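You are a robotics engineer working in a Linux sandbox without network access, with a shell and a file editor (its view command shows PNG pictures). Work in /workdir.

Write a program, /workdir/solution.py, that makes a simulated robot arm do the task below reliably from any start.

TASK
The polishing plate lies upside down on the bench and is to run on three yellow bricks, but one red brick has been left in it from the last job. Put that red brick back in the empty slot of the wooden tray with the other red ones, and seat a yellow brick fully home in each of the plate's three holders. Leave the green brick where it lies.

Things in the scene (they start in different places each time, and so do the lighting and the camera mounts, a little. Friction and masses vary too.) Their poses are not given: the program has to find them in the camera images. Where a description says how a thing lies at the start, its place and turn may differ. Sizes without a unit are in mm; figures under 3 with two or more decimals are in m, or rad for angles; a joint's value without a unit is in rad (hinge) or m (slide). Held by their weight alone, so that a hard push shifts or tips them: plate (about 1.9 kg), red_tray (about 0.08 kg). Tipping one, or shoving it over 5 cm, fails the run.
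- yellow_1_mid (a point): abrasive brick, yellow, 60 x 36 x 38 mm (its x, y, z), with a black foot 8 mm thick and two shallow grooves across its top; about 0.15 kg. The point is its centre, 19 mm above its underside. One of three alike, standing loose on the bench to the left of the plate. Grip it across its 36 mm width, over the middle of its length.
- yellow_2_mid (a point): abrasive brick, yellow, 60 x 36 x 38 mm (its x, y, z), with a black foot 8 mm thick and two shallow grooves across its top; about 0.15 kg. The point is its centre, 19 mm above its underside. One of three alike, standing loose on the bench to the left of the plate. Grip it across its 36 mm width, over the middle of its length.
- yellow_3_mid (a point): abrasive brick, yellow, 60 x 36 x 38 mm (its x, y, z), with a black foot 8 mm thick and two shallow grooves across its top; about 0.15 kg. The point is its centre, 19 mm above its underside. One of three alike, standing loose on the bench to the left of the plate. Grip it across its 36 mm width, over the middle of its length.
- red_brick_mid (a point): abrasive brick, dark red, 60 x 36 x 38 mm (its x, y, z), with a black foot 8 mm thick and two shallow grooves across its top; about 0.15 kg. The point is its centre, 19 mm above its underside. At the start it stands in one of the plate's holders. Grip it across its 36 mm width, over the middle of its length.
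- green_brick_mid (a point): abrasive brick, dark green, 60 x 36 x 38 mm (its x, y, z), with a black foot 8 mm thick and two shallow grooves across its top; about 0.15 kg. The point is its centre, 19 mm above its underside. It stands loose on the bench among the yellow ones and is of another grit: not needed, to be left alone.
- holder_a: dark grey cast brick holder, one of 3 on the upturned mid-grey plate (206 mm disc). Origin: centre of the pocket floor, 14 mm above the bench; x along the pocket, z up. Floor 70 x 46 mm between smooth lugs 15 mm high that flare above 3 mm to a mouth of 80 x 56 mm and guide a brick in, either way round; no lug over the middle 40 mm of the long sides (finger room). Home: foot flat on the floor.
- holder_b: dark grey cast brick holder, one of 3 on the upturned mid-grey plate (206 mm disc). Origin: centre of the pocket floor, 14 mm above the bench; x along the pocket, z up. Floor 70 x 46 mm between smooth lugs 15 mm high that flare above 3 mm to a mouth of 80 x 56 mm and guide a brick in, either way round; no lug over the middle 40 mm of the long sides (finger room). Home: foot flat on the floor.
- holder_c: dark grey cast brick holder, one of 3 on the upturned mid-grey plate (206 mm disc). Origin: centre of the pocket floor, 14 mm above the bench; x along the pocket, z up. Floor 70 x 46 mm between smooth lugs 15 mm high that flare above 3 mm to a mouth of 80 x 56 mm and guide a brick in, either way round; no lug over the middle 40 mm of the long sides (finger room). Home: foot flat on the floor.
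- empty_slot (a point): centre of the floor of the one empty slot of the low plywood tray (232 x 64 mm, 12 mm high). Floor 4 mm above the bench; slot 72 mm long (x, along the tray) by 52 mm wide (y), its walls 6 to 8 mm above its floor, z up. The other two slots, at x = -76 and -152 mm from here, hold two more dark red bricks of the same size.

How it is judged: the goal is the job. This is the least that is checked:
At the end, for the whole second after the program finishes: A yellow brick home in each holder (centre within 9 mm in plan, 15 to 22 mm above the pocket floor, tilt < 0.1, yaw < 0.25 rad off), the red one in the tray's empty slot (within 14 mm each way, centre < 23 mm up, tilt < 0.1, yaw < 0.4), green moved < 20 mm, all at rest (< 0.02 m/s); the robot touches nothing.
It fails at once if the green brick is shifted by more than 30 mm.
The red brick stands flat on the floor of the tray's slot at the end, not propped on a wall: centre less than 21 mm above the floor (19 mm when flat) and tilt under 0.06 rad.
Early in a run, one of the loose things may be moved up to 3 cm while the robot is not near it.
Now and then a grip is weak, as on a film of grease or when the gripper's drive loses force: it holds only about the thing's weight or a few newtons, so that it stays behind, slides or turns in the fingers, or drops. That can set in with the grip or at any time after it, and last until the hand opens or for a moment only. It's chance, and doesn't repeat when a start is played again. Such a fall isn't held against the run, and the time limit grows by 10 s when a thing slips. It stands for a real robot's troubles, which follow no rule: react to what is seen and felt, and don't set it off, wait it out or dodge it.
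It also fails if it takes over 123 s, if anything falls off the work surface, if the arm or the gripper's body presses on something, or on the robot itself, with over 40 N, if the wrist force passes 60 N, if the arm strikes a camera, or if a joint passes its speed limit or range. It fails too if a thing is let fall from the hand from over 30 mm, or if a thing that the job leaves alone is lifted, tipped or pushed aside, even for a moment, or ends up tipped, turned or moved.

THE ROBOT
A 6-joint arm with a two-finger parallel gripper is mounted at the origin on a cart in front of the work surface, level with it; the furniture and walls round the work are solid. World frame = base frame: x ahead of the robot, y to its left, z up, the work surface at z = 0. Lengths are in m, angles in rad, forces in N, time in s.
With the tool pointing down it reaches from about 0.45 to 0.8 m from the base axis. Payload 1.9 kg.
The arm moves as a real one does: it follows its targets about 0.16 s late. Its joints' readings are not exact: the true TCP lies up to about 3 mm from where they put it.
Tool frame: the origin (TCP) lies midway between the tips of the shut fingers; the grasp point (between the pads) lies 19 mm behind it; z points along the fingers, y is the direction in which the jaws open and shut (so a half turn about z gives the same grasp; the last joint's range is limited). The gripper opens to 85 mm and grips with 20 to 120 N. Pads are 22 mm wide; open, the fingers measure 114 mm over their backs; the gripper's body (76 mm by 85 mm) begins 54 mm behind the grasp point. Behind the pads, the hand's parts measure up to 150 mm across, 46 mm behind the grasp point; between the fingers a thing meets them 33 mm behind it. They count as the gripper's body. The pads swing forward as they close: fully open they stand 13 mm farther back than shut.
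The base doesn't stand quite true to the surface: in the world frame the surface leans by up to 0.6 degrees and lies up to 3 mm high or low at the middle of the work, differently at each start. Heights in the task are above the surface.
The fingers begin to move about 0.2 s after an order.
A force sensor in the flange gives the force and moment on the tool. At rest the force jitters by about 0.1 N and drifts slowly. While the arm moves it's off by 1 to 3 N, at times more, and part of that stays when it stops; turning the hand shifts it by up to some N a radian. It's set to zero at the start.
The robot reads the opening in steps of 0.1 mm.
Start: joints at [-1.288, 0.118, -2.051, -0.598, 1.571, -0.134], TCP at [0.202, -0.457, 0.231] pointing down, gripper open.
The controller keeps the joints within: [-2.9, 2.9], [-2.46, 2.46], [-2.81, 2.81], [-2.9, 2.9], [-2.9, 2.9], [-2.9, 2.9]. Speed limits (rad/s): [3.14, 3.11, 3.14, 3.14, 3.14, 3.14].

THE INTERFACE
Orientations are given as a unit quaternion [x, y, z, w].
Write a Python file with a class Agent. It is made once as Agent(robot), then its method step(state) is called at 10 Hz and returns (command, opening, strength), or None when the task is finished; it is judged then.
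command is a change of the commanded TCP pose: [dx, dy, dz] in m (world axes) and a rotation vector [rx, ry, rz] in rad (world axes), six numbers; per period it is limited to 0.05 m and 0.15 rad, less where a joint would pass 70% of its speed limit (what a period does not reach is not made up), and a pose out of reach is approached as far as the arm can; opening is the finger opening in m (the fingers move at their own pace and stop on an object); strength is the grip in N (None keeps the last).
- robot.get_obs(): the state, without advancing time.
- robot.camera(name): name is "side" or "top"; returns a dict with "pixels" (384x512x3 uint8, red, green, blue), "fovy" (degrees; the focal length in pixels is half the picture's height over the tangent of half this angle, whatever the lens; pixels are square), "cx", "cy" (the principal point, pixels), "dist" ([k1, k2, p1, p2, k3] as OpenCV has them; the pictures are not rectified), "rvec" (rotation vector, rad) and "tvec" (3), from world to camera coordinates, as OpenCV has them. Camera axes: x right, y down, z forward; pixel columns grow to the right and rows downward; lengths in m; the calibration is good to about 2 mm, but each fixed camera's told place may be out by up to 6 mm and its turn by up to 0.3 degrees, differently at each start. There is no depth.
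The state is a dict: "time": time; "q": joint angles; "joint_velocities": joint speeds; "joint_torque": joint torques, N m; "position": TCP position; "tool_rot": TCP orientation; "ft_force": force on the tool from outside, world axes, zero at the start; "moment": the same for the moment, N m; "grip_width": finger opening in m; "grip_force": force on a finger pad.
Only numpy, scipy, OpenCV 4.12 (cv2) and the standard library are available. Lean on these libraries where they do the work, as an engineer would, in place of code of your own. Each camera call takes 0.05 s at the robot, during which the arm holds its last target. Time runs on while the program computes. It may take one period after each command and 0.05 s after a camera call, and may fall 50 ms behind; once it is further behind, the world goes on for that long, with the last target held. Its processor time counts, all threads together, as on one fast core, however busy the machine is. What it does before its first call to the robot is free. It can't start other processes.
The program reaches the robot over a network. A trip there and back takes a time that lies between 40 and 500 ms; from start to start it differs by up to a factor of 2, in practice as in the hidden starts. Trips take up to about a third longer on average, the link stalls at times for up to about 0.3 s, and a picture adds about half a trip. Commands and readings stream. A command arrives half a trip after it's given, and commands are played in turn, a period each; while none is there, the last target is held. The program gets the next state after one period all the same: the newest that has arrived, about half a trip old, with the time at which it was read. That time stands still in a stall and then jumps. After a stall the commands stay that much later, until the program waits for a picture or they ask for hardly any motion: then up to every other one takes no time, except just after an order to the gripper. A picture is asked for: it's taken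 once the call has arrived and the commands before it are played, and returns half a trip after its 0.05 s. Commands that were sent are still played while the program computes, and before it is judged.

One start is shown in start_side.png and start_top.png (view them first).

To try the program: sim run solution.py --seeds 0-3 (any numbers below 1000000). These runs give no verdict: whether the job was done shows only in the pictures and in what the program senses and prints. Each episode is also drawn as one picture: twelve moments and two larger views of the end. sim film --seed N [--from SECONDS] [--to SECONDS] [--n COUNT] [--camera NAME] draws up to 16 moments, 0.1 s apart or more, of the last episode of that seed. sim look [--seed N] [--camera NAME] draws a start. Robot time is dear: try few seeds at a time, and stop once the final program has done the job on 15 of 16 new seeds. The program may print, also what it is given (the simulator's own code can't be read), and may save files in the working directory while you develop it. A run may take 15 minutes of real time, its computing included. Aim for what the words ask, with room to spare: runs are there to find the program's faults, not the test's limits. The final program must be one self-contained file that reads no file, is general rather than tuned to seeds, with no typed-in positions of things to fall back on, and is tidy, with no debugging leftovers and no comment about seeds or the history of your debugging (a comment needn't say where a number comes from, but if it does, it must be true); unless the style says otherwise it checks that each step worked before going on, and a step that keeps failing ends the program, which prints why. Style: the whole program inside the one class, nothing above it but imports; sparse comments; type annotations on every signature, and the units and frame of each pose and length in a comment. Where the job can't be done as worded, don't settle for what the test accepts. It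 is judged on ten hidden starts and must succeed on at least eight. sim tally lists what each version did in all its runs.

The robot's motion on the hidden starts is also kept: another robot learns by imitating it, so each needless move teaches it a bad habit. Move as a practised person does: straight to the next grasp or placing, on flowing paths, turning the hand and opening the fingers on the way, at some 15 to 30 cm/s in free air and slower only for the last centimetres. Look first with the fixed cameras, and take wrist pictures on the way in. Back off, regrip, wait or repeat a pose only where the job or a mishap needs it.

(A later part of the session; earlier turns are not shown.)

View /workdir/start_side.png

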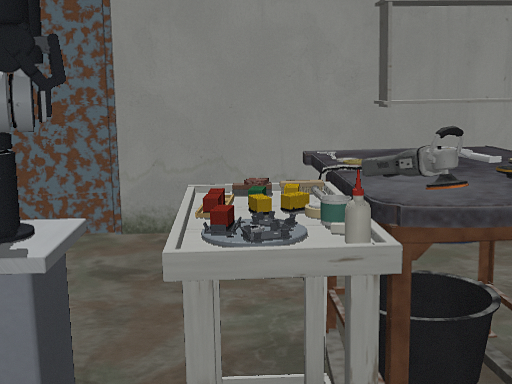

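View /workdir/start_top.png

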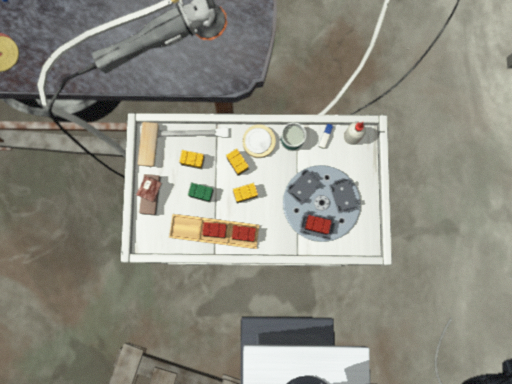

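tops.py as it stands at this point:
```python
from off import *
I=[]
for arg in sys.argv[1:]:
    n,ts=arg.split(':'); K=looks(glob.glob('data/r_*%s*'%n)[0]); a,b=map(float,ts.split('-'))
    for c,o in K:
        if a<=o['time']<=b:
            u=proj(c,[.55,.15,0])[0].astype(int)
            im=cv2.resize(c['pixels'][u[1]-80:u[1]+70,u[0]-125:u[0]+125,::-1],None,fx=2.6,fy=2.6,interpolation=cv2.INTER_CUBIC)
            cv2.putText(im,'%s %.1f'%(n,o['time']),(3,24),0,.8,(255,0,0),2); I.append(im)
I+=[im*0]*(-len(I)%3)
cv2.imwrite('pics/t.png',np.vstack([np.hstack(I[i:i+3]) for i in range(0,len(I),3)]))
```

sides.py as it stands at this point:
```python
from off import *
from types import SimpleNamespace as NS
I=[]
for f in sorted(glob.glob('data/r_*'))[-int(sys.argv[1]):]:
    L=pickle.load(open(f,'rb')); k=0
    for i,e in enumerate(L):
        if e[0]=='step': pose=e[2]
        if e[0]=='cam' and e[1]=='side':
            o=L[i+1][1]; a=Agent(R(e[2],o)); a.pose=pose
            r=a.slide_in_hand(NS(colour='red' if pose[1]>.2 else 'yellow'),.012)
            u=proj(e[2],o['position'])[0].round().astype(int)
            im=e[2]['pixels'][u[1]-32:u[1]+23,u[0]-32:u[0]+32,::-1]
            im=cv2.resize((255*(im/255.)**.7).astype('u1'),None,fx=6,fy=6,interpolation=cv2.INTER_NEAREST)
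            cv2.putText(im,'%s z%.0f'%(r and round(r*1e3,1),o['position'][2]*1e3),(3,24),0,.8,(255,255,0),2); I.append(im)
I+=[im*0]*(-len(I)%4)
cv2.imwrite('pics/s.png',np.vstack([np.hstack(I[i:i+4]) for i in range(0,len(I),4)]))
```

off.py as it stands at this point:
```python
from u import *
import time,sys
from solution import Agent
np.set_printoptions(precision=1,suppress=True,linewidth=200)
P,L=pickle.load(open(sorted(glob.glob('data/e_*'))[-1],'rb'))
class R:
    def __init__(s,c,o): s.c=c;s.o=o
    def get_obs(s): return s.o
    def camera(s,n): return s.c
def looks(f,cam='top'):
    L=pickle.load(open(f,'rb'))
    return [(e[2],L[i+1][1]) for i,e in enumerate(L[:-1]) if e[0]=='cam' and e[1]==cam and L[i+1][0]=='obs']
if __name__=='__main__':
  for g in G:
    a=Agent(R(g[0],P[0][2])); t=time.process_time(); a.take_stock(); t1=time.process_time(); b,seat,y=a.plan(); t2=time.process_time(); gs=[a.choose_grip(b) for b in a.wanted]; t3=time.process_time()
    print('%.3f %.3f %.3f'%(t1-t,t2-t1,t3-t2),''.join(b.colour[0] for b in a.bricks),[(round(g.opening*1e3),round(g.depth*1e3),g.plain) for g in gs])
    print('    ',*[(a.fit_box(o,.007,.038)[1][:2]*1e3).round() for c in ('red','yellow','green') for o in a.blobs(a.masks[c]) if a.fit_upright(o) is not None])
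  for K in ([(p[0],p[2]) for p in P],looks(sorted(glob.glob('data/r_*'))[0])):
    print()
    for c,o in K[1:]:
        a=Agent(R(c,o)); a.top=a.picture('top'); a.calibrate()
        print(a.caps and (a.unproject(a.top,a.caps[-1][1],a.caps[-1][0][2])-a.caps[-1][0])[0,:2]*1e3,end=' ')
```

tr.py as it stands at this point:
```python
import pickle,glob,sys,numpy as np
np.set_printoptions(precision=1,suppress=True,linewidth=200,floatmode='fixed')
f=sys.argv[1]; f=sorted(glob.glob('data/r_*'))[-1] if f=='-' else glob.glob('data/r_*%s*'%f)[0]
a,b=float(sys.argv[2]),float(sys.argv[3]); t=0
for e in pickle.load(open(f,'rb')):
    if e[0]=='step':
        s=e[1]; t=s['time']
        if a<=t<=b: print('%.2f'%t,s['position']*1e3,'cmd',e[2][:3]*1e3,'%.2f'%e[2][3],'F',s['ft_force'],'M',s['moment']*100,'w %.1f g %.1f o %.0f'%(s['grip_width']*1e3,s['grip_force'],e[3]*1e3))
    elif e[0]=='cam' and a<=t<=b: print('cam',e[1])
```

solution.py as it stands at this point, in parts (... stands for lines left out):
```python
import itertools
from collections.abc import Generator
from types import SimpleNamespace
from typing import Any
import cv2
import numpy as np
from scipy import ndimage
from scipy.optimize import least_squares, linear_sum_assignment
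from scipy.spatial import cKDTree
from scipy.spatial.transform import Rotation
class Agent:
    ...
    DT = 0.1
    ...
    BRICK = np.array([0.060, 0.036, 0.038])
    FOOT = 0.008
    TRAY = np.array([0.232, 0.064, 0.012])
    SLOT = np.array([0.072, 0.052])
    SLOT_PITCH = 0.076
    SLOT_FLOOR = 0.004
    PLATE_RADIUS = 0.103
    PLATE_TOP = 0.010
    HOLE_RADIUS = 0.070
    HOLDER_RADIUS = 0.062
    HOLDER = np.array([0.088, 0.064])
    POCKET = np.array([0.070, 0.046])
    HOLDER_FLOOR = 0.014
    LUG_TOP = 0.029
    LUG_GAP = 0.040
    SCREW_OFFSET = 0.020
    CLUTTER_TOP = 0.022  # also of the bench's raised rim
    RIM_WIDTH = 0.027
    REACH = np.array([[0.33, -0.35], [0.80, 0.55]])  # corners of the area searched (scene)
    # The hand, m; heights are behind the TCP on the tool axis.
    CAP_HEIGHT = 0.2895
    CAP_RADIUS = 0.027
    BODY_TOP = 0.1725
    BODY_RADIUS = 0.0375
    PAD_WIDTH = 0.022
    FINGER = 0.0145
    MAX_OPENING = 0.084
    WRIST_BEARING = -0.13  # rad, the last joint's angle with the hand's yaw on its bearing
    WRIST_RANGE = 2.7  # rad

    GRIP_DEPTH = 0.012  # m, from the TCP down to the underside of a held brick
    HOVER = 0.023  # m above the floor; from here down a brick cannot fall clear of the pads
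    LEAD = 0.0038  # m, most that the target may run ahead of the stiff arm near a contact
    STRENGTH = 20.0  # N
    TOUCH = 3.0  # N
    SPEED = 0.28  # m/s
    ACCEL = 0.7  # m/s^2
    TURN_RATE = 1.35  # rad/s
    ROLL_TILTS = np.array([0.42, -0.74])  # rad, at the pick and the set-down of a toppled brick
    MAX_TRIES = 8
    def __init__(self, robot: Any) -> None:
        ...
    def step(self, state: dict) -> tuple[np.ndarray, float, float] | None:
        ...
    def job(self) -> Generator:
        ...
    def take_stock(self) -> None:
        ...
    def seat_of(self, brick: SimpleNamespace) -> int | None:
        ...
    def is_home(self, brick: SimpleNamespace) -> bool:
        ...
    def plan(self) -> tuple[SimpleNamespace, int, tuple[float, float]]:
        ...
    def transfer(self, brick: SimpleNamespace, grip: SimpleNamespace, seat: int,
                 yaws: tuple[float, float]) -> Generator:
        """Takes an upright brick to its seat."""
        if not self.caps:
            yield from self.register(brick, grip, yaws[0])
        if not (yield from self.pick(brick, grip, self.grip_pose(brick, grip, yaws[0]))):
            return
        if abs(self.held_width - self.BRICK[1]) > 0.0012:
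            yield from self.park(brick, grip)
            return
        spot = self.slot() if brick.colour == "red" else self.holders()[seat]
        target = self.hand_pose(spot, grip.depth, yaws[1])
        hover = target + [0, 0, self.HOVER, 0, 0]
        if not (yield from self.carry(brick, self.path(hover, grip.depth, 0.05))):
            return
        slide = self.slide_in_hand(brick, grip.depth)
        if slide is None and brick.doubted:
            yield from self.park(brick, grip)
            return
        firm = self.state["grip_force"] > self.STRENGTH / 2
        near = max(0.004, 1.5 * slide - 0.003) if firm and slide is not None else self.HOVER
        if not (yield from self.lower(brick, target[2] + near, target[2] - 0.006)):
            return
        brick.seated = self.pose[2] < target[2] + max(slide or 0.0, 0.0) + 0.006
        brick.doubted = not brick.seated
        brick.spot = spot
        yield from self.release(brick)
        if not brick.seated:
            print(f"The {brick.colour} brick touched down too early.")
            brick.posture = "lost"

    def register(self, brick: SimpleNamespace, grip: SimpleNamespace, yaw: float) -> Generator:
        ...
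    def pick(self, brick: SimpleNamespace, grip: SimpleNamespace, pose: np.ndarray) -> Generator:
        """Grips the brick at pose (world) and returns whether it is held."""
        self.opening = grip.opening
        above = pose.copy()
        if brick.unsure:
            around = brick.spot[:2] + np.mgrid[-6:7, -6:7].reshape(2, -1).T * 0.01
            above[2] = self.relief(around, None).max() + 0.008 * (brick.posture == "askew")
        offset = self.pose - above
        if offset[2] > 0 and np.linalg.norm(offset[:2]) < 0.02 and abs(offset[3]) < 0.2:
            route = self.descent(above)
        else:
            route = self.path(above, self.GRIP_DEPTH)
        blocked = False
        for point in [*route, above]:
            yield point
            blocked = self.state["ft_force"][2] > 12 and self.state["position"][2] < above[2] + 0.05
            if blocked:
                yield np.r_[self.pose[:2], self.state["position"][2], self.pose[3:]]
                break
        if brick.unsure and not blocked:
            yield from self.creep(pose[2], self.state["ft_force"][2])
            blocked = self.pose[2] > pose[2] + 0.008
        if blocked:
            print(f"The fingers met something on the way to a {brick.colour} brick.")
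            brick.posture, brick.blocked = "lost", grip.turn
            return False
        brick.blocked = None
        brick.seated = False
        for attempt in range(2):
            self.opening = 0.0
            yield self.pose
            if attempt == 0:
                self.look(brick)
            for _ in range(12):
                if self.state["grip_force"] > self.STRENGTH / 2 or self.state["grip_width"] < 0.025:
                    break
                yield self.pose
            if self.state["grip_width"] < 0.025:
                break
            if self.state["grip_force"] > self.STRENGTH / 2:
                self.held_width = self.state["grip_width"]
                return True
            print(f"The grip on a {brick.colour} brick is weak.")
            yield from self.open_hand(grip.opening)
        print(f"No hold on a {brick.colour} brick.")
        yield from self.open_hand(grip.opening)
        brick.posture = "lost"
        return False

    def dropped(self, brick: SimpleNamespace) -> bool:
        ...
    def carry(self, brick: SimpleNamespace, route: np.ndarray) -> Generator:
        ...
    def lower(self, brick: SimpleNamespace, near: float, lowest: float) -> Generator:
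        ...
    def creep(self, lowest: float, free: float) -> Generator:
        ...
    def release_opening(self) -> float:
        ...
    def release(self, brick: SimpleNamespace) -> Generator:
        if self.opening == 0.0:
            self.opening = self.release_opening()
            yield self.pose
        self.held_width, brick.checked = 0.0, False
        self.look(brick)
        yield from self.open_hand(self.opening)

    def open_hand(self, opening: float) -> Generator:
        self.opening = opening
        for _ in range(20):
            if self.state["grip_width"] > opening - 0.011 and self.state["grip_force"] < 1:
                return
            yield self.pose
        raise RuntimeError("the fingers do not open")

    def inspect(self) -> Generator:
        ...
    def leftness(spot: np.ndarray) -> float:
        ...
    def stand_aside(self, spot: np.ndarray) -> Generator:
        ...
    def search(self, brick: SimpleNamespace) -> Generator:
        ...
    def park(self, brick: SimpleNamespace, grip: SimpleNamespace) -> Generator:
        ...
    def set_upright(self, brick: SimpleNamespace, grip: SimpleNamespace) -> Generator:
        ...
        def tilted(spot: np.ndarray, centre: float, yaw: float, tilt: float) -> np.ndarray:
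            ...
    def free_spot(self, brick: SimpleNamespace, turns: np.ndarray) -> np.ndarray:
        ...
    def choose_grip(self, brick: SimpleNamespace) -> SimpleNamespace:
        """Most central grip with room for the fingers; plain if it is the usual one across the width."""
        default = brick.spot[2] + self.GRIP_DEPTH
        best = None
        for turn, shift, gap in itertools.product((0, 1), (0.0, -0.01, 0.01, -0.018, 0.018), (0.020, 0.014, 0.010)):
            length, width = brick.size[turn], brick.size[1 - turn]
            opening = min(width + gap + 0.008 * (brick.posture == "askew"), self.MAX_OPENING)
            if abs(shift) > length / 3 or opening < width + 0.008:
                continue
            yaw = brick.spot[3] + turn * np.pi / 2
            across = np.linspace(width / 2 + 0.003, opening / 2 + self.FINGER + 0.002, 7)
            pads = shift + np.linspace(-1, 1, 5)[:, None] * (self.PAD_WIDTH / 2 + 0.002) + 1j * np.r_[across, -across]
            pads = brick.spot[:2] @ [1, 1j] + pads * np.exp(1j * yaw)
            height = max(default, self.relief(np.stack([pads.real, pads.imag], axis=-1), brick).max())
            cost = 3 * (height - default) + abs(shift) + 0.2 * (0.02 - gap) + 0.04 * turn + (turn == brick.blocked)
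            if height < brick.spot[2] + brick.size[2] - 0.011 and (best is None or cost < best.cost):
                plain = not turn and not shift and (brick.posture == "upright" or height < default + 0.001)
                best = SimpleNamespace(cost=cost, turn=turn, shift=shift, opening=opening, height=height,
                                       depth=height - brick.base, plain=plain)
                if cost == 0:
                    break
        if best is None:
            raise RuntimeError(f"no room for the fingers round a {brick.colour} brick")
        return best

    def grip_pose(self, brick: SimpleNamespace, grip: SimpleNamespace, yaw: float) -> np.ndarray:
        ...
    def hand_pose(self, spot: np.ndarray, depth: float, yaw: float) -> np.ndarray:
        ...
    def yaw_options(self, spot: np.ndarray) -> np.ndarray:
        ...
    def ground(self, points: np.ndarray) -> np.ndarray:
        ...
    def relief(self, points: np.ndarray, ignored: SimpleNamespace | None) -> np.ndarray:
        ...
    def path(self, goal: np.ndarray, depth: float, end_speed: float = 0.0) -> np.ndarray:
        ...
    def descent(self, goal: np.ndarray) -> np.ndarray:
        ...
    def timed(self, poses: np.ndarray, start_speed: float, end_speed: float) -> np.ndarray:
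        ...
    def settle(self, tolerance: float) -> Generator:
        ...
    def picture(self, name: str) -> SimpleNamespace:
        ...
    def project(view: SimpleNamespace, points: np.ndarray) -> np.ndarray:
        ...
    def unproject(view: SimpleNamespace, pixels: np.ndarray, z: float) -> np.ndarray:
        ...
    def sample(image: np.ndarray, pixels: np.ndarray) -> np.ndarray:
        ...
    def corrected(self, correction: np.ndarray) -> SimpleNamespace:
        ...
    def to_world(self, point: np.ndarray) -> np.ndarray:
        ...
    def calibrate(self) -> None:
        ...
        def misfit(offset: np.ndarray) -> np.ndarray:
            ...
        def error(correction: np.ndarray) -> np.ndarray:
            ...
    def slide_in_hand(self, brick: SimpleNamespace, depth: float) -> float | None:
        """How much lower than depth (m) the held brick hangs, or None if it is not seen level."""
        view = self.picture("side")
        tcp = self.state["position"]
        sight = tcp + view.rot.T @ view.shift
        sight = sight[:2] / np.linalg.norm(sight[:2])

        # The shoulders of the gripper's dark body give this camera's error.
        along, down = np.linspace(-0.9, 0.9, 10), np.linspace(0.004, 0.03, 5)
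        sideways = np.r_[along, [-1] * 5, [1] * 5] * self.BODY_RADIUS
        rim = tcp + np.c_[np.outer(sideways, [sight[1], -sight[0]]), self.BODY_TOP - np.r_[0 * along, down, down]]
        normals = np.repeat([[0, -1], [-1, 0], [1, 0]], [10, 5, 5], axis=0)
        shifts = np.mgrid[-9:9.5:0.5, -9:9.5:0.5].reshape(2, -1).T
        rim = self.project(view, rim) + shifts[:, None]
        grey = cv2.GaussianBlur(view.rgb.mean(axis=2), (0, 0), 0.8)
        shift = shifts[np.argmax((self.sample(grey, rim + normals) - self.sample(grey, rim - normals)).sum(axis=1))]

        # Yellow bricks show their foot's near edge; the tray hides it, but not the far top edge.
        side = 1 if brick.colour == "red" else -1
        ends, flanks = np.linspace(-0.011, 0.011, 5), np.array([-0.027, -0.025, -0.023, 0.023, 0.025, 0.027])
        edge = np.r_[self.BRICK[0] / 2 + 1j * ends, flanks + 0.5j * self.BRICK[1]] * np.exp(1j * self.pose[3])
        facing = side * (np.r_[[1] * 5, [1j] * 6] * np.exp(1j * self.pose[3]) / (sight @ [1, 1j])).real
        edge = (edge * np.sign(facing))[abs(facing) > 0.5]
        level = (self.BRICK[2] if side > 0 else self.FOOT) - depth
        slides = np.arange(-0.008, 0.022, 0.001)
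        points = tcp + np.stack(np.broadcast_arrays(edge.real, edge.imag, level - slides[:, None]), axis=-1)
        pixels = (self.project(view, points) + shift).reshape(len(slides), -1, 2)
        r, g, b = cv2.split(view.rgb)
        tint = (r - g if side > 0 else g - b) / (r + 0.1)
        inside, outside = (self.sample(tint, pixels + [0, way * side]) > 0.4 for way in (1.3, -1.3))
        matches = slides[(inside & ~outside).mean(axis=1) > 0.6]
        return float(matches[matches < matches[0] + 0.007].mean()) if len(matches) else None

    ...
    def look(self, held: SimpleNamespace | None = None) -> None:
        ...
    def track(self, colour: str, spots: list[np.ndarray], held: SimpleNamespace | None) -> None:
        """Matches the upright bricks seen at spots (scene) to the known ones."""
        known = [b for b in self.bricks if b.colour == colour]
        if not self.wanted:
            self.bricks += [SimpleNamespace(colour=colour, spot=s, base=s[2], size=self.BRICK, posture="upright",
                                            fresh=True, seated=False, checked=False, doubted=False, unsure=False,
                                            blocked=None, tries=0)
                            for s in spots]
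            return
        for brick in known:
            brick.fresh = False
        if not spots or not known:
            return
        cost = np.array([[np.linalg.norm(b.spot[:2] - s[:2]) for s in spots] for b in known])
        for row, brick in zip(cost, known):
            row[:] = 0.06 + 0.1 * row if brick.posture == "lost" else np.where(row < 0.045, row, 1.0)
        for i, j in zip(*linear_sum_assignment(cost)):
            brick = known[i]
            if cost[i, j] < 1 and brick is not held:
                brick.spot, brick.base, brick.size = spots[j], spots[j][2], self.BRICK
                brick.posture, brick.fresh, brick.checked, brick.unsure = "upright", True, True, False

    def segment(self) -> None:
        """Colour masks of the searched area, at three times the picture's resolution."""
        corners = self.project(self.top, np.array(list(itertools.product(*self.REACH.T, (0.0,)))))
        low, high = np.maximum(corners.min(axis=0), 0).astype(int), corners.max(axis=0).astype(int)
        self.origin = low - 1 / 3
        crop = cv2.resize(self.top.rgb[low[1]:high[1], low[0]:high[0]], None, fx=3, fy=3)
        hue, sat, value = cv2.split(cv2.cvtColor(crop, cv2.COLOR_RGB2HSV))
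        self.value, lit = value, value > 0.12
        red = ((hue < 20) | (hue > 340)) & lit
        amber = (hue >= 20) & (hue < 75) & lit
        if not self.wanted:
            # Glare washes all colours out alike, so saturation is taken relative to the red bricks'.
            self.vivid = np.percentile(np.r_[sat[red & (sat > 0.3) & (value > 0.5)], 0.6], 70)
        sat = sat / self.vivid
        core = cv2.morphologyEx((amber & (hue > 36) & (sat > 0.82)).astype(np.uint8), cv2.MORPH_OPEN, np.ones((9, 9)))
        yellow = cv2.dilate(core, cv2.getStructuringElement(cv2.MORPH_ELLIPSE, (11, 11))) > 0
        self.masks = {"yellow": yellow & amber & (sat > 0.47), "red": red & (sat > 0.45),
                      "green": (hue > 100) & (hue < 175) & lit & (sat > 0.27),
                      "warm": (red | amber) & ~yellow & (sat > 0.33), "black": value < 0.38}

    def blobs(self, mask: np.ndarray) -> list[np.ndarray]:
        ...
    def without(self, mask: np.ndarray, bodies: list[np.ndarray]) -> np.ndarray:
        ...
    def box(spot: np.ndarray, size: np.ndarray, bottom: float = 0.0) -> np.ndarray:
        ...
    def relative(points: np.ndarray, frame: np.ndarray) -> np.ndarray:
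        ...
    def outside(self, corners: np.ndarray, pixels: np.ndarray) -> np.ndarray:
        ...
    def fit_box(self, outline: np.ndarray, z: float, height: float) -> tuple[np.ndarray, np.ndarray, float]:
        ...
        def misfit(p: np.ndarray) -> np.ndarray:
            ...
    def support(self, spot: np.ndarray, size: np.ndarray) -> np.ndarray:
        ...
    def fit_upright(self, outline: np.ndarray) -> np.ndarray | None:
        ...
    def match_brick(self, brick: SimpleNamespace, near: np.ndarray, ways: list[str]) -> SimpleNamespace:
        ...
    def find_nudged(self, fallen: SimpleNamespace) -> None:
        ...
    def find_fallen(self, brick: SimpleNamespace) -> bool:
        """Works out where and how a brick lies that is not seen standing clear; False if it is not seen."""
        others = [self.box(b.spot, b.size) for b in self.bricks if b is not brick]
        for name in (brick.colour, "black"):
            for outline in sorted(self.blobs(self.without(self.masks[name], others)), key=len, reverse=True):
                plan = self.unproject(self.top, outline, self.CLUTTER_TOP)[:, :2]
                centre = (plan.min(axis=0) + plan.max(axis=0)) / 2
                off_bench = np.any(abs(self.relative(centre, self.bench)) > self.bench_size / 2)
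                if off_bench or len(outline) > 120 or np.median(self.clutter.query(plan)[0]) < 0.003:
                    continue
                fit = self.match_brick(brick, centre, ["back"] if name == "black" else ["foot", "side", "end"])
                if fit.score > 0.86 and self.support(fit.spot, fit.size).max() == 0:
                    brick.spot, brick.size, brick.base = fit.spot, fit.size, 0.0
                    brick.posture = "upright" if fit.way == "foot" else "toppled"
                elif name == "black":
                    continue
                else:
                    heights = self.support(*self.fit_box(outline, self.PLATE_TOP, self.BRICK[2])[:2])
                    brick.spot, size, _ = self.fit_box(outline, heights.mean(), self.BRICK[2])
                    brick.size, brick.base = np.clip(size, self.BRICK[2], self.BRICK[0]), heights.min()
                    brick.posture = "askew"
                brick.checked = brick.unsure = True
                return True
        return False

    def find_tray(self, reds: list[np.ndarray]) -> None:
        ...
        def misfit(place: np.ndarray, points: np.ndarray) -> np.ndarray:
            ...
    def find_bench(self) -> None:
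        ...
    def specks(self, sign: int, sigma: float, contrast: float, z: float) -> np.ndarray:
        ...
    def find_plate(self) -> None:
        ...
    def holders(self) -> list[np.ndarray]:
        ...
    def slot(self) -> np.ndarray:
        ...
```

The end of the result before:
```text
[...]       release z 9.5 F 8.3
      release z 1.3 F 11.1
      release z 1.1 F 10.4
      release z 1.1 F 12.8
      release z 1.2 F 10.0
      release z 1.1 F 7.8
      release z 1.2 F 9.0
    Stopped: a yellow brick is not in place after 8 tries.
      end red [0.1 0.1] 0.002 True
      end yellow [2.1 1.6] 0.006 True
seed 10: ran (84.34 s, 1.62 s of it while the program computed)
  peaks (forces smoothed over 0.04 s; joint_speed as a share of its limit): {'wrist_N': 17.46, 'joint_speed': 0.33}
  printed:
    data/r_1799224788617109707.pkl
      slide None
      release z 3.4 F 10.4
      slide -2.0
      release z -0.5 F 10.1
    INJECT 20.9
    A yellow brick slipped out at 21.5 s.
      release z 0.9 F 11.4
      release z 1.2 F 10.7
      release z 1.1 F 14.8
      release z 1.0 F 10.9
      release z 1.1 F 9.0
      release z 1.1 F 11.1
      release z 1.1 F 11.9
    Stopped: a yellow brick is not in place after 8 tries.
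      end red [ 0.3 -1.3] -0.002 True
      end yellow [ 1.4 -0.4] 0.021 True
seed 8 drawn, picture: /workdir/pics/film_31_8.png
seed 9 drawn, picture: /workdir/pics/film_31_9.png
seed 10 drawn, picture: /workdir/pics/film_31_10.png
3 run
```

```bash
cd /workdir; python3 tops.py 109707:21-45 299408:23-42; python3 sides.py 3;  python3 tr.py 109707 21 45 | grep -A3 cam | cut -c1-140 | grep "o 0"; python3 tr.py 248339 12.5 14.5
```

View /workdir/pics/t.png

View /workdir/pics/s.png

```text
24.52 [496.3  91.3  14.6] cmd [497.6  91.8  12.0] -0.66 F [-0.1 -1.5  0.1] M [3.6 1.7 4.1] w 56.0 g 0.0 o 0
24.90 [497.6  91.6  12.9] cmd [497.6  91.8  15.4] -0.66 F [-0.0 -1.1  2.1] M [4.5 0.8 4.3] w 37.6 g 23.9 o 0
24.99 [497.7  91.6  12.9] cmd [497.6  91.8  25.3] -0.66 F [-1.1 -0.7  2.9] M [ 5.1 19.9  3.2] w 37.6 g 24.0 o 0
34.07 [481.6 115.4  17.0] cmd [483.6 115.8  12.0] -0.78 F [-0.1 -1.4  0.1] M [2.1 0.3 3.7] w 56.0 g 0.0 o 0
34.52 [484.0 115.7  13.2] cmd [483.6 115.8  15.2] -0.78 F [-0.2 -1.6 -0.3] M [2.5 2.0 4.2] w 37.6 g 20.8 o 0
34.62 [484.0 115.7  13.1] cmd [483.6 115.8  24.6] -0.78 F [-1.5 -1.1  4.8] M [-3.5 29.8  3.7] w 37.6 g 21.5 o 0
42.76 [472.9 116.4  14.5] cmd [474.3 116.9  12.0] -0.79 F [-0.5 -0.9  0.0] M [3.0 0.7 3.8] w 56.0 g 0.0 o 0
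43.15 [474.6 116.8  13.1] cmd [474.3 116.9  15.2] -0.79 F [-0.3 -1.0 -0.1] M [2.3 2.7 4.0] w 37.6 g 20.7 o 0
43.25 [474.7 116.8  13.1] cmd [474.3 116.9  24.4] -0.79 F [-1.3 -1.0  5.4] M [-6.1 30.9  2.7] w 37.6 g 21.5 o 0
12.56 [414.4  87.5  27.0] cmd [414.9  87.8  23.2] -1.17 F [0.2 0.2 0.2] M [ 1.1 -0.1  0.5] w 80.0 g 0.0 o 80
12.68 [414.3  87.6  26.4] cmd [414.9  87.8  22.6] -1.17 F [0.4 0.5 0.4] M [ 2.2 -0.9  0.3] w 80.0 g 0.0 o 80
12.75 [414.3  87.5  26.0] cmd [414.9  87.8  22.2] -1.17 F [-0.1  0.2  0.7] M [ 1.1  1.0 -0.7] w 80.0 g 0.0 o 80
12.88 [414.2  87.5  24.9] cmd [414.9  87.8  21.1] -1.17 F [0.2 0.2 0.6] M [1.2 0.7 0.0] w 80.0 g 0.0 o 80
12.97 [414.2  87.5  23.9] cmd [414.9  87.8  21.1] -1.17 F [0.0 0.2 0.7] M [1.4 1.0 0.1] w 80.0 g 0.0 o 0
cam top
13.07 [414.5  87.5  23.2] cmd [414.9  87.8  21.1] -1.17 F [0.0 0.1 0.5] M [ 1.7 -0.2 -1.5] w 80.0 g 0.0 o 0
13.53 [416.0  87.6  22.3] cmd [414.9  87.8  24.6] -1.17 F [-3.2 -1.1  5.3] M [-19.4  49.9  -0.8] w 59.4 g 24.5 o 0
13.63 [416.2  87.6  22.4] cmd [414.9  87.8  34.8] -1.17 F [ 0.6 -0.1 -0.2] M [-2.6 -7.5  0.4] w 59.4 g 24.0 o 0
13.70 [416.3  87.6  22.4] cmd [414.9  87.8  52.0] -1.17 F [ 0.4  0.1 -0.3] M [-2.6 -7.3 -0.6] w 59.4 g 24.0 o 0
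13.83 [415.5  87.6  23.1] cmd [414.9  87.8  75.4] -1.17 F [ 5.9  1.7 -1.0] M [  31.3 -110.0   -9.5] w 59.6 g 14.1 o 0
13.93 [415.2  87.6  28.6] cmd [418.0  90.2  94.2] -1.15 F [ 1.3  0.6 -1.8] M [  9.2 -24.1  -2.7] w 59.7 g 9.2 o 0
14.02 [415.2  87.6  39.6] cmd [427.4  97.4 105.9] -1.07 F [-0.5  0.3  0.3] M [ 0.3 -0.7 -0.4] w 54.1 g 0.0 o 0
14.10 [414.1  87.5  53.4] cmd [440.5 107.5 110.0] -0.97 F [ 0.6  1.3 -1.1] M [ 1.1  0.2 -0.3] w 41.3 g 0.0 o 0
14.22 [415.3  88.3  74.7] cmd [449.5 114.4 110.0] -0.89 F [-0.4 -0.3 -0.2] M [-1.2  1.2 -1.6] w 21.5 g 0.0 o 56
14.32 [419.8  91.6  90.1] cmd [454.0 117.9 110.0] -0.86 F [-1.0 -0.8 -0.6] M [-3.1  3.0  0.2] w 5.3 g 0.0 o 56
14.43 [429.0  98.1 101.7] cmd [454.3 114.8 110.0] -0.86 F [ 0.4 -1.5  1.3] M [-1.4  0.2  1.0] w 0.0 g 0.0 o 56
```

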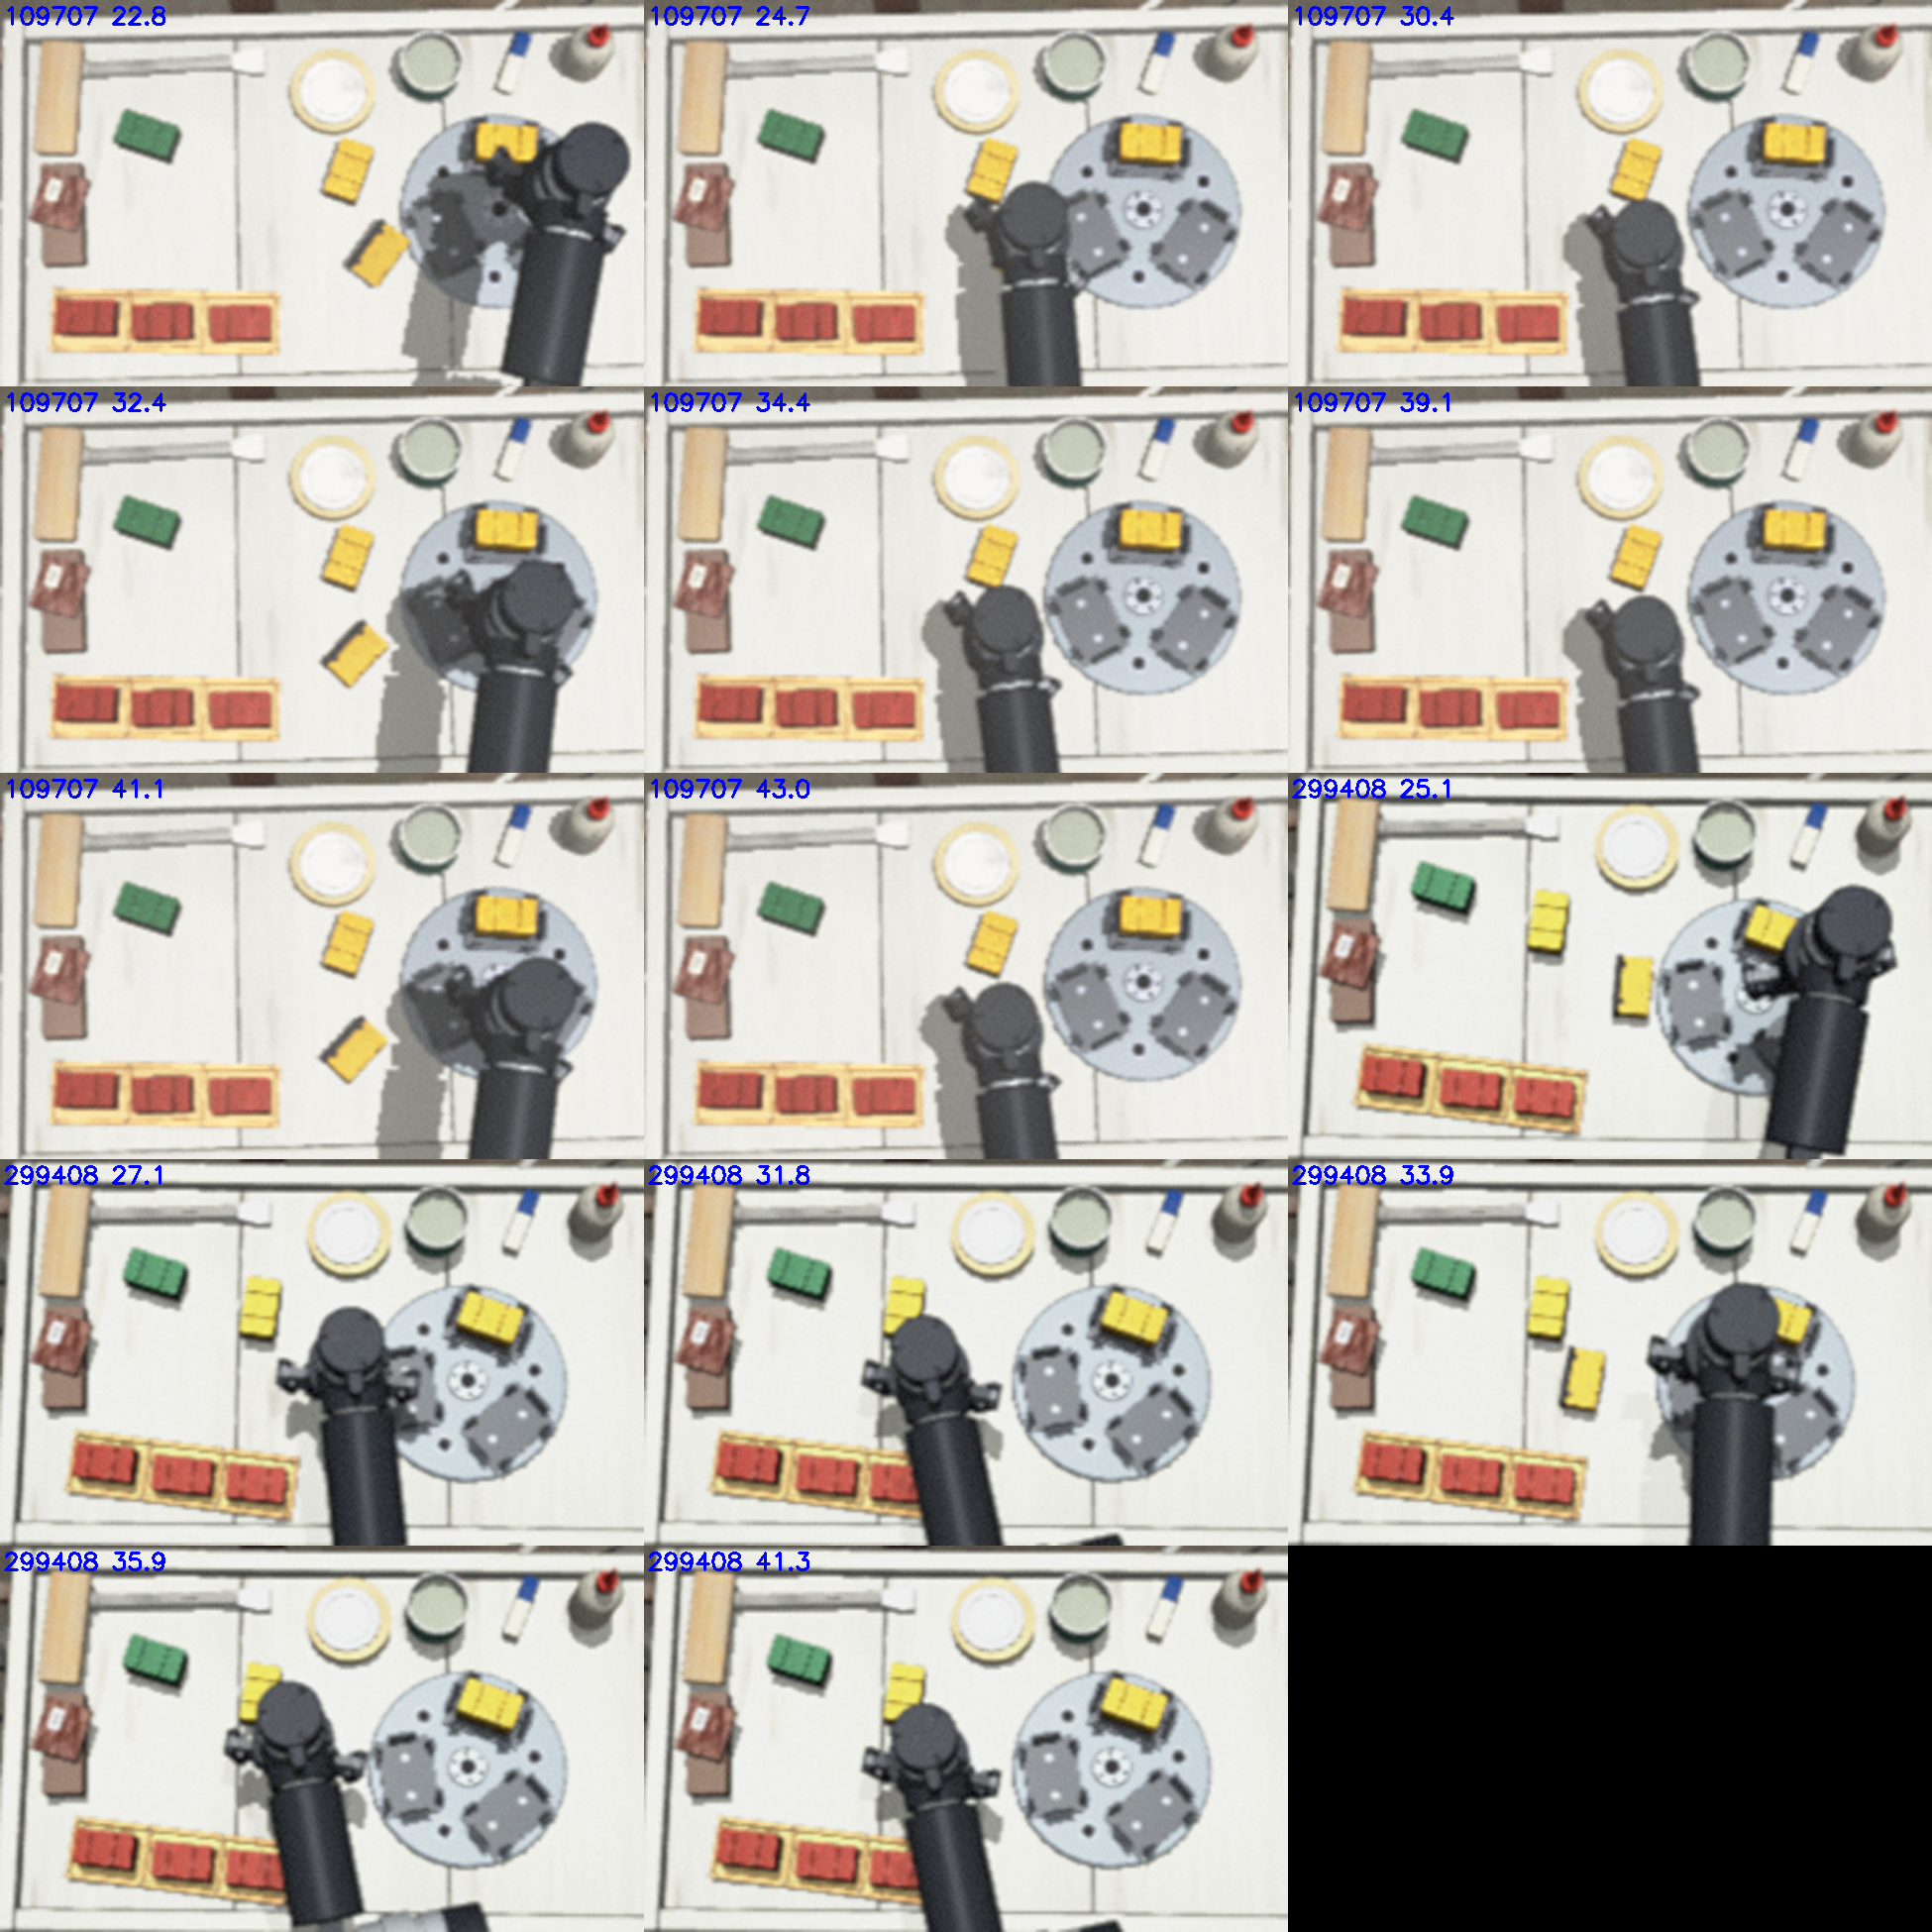

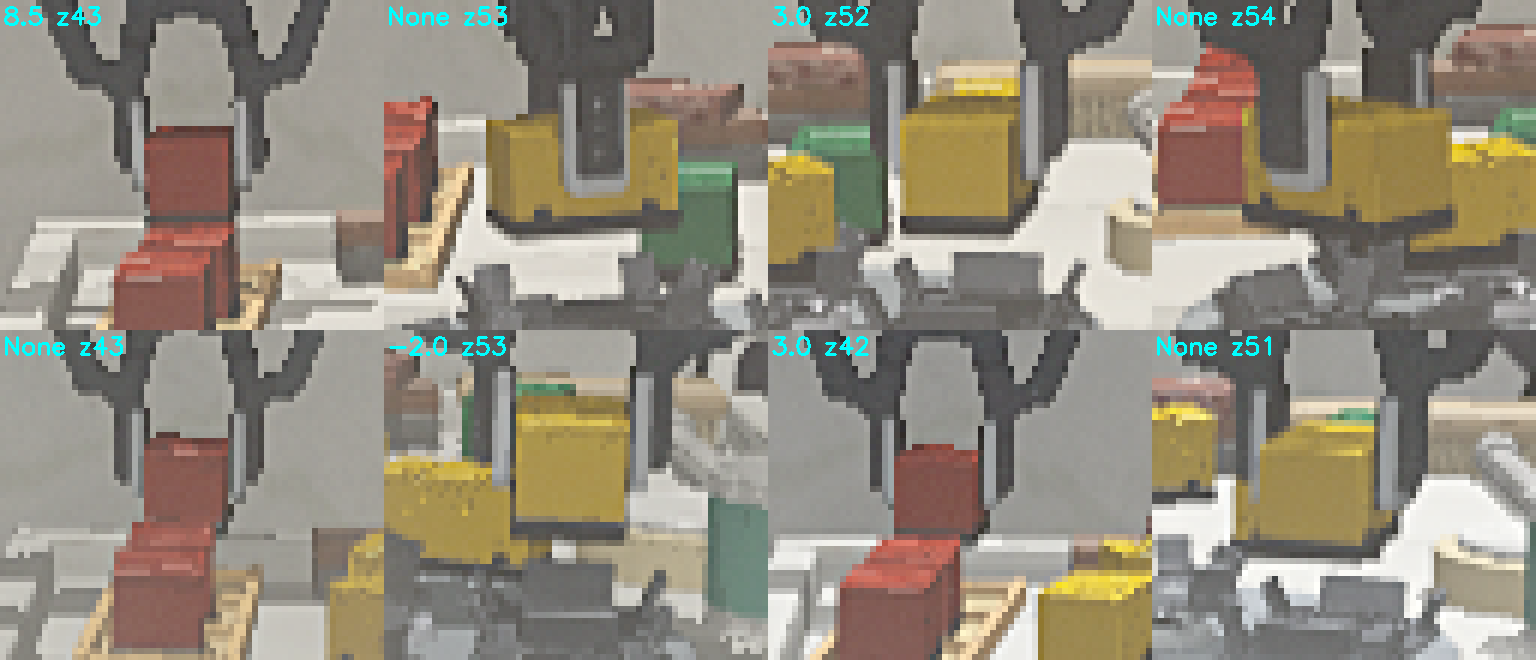

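```bash
cd /workdir; python3 - <<'E'
s=open('solution.py').read()
def rep(a,b):
    global s
    assert s.count(a)==1,a
    s=s.replace(a,b)
rep('''        inside, outside = (self.sample(tint, pixels + [0, way * side]) > 0.4 for way in (1.3, -1.3))
        matches = slides[(inside & ~outside).mean(axis=1) > 0.6]
''','''        inside, outside = (self.sample(tint, pixels + [0, way * side]) for way in (1.3, -1.3))
        matches = slides[(inside - outside > max(0.5 * np.percentile(inside, 85), 0.1)).mean(axis=1) > 0.6]
''')
rep('''            if cost[i, j] < 1 and brick is not held:
''','''            if cost[i, j] < 1 and brick is not held and (brick.posture == "upright" or self.is_on_foot(brick, spots[j])):
''')
rep('''    def segment(self)''','''    def is_on_foot(self, brick: SimpleNamespace, spot: np.ndarray) -> bool:
        """Tells an upright brick at spot (scene) from one on its side, whose outline is much the same."""
        return not brick.felt_wide and self.match_brick(brick, spot[:2], ["foot", "side"]).way == "foot"

    def segment(self)''')
rep('''["back"] if name == "black" else ["foot", "side", "end"])''','''["back"] if name == "black" else ways)''')
rep('''        for name in (brick.colour, "black"):
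''','''        ways = ["side", "end"] if brick.felt_wide else ["foot", "side", "end"]
        for name in (brick.colour, "black"):
''')
rep("blocked=None, tries=0","felt_wide=False, blocked=None, tries=0")
rep('''        if abs(self.held_width - self.BRICK[1]) > 0.0012:
            yield from self.park(brick, grip)
            return
''','''        if abs(self.held_width - self.BRICK[1]) > 0.0012:
            print(f"The {brick.colour} brick does not feel upright.")
            brick.posture, brick.felt_wide = "lost", abs(self.held_width - self.BRICK[2]) < 0.001
            yield from self.open_hand(grip.opening)
            return
''')
rep('''        self.held_width, brick.checked = 0.0, False
        self.look(brick)''','''        brick.checked = brick.felt_wide = False
        self.look(brick)''')
rep('''        self.opening = opening
        for _ in range(20):''','''        self.opening, self.held_width = opening, 0.0
        for _ in range(20):''')
rep('''        brick.posture = "lost"
        brick.spot = np.r_[self.state''','''        brick.posture, brick.felt_wide = "lost", False
        brick.spot = np.r_[self.state''')
rep('''            height = max(default, self.relief(np.stack([pads.real, pads.imag], axis=-1), brick).max())
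''','''            tips = self.RECESS * (width / self.MAX_OPENING) ** 2
            height = max(default, self.relief(np.stack([pads.real, pads.imag], axis=-1), brick).max() + 0.002 - tips)
''')
rep("if height < brick.spot[2] + brick.size[2] - 0.011 and","if height + tips < brick.spot[2] + brick.size[2] - 0.010 and")
rep("    MAX_OPENING = 0.084\n","    MAX_OPENING = 0.084\n    RECESS = 0.013  # of the fingertips when fully open\n")
open('solution.py','w').write(s)
E
python3 sides.py 14 ; cat > fall2.py <<'E'
from off import *
for n,t in [('109707',22.8),('109707',32.4),('299408',25.1),('299408',33.9)]:
    K=looks(glob.glob('data/r_*%s*'%n)[0]); r=R(*K[0]); a=Agent(r); a.take_stock()
    r.c,r.o=min(K,key=lambda k:abs(k[1]['time']-t)); a.top=a.picture('top'); a.segment()
    for o in a.blobs(a.masks['yellow']):
        s=a.fit_upright(o); b=a.wanted[1]
        for k in a.bricks: k.fresh=False
        if s is not None: print(n,t,s*1e3,[(w,round(float(a.match_brick(b,s[:2],[w]).score),2)) for w in ('foot','side')],a.fit_box(o,.007,.038)[1]*1e3)
E
python3 fall2.py
```

View /workdir/pics/s.png

```text
109707 22.8 [ 496.6   94.8    0.  2479.7] [('foot', 0.92), ('side', 0.94)] [59.4 33.7 38. ]
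109707 22.8 [ 585.4  125.3    0.  2780.5] [('foot', 0.98), ('side', 0.93)] [59.7 37.  38. ]
109707 32.4 [ 482.7  118.5    0.  2360.2] [('foot', 0.92), ('side', 0.93)] [59.2 33.2 38. ]
109707 32.4 [ 585.5  125.3    0.  2781.5] [('foot', 0.98), ('side', 0.92)] [59.9 37.  38. ]
109707 32.4 [ 605.2  -35.8   14.  1476.2] [('foot', 0.91), ('side', 0.88)] [64.2 38.9 38. ]
299408 25.1 [ 539.8  128.     0.  3060.8] [('foot', 0.9), ('side', 0.93)] [59.7 33.2 38. ]
299408 25.1 [ 606.5  217.3    0.  3003.2] [('foot', 0.98), ('side', 0.92)] [60.7 35.8 38. ]
299408 33.9 [ 532.5  179.     0.  2976.9] [('foot', 0.92), ('side', 0.95)] [59.3 33.6 38. ]
299408 33.9 [ 606.7  217.2    0.  3005.3] [('foot', 0.98), ('side', 0.92)] [60.4 35.7 38. ]
```

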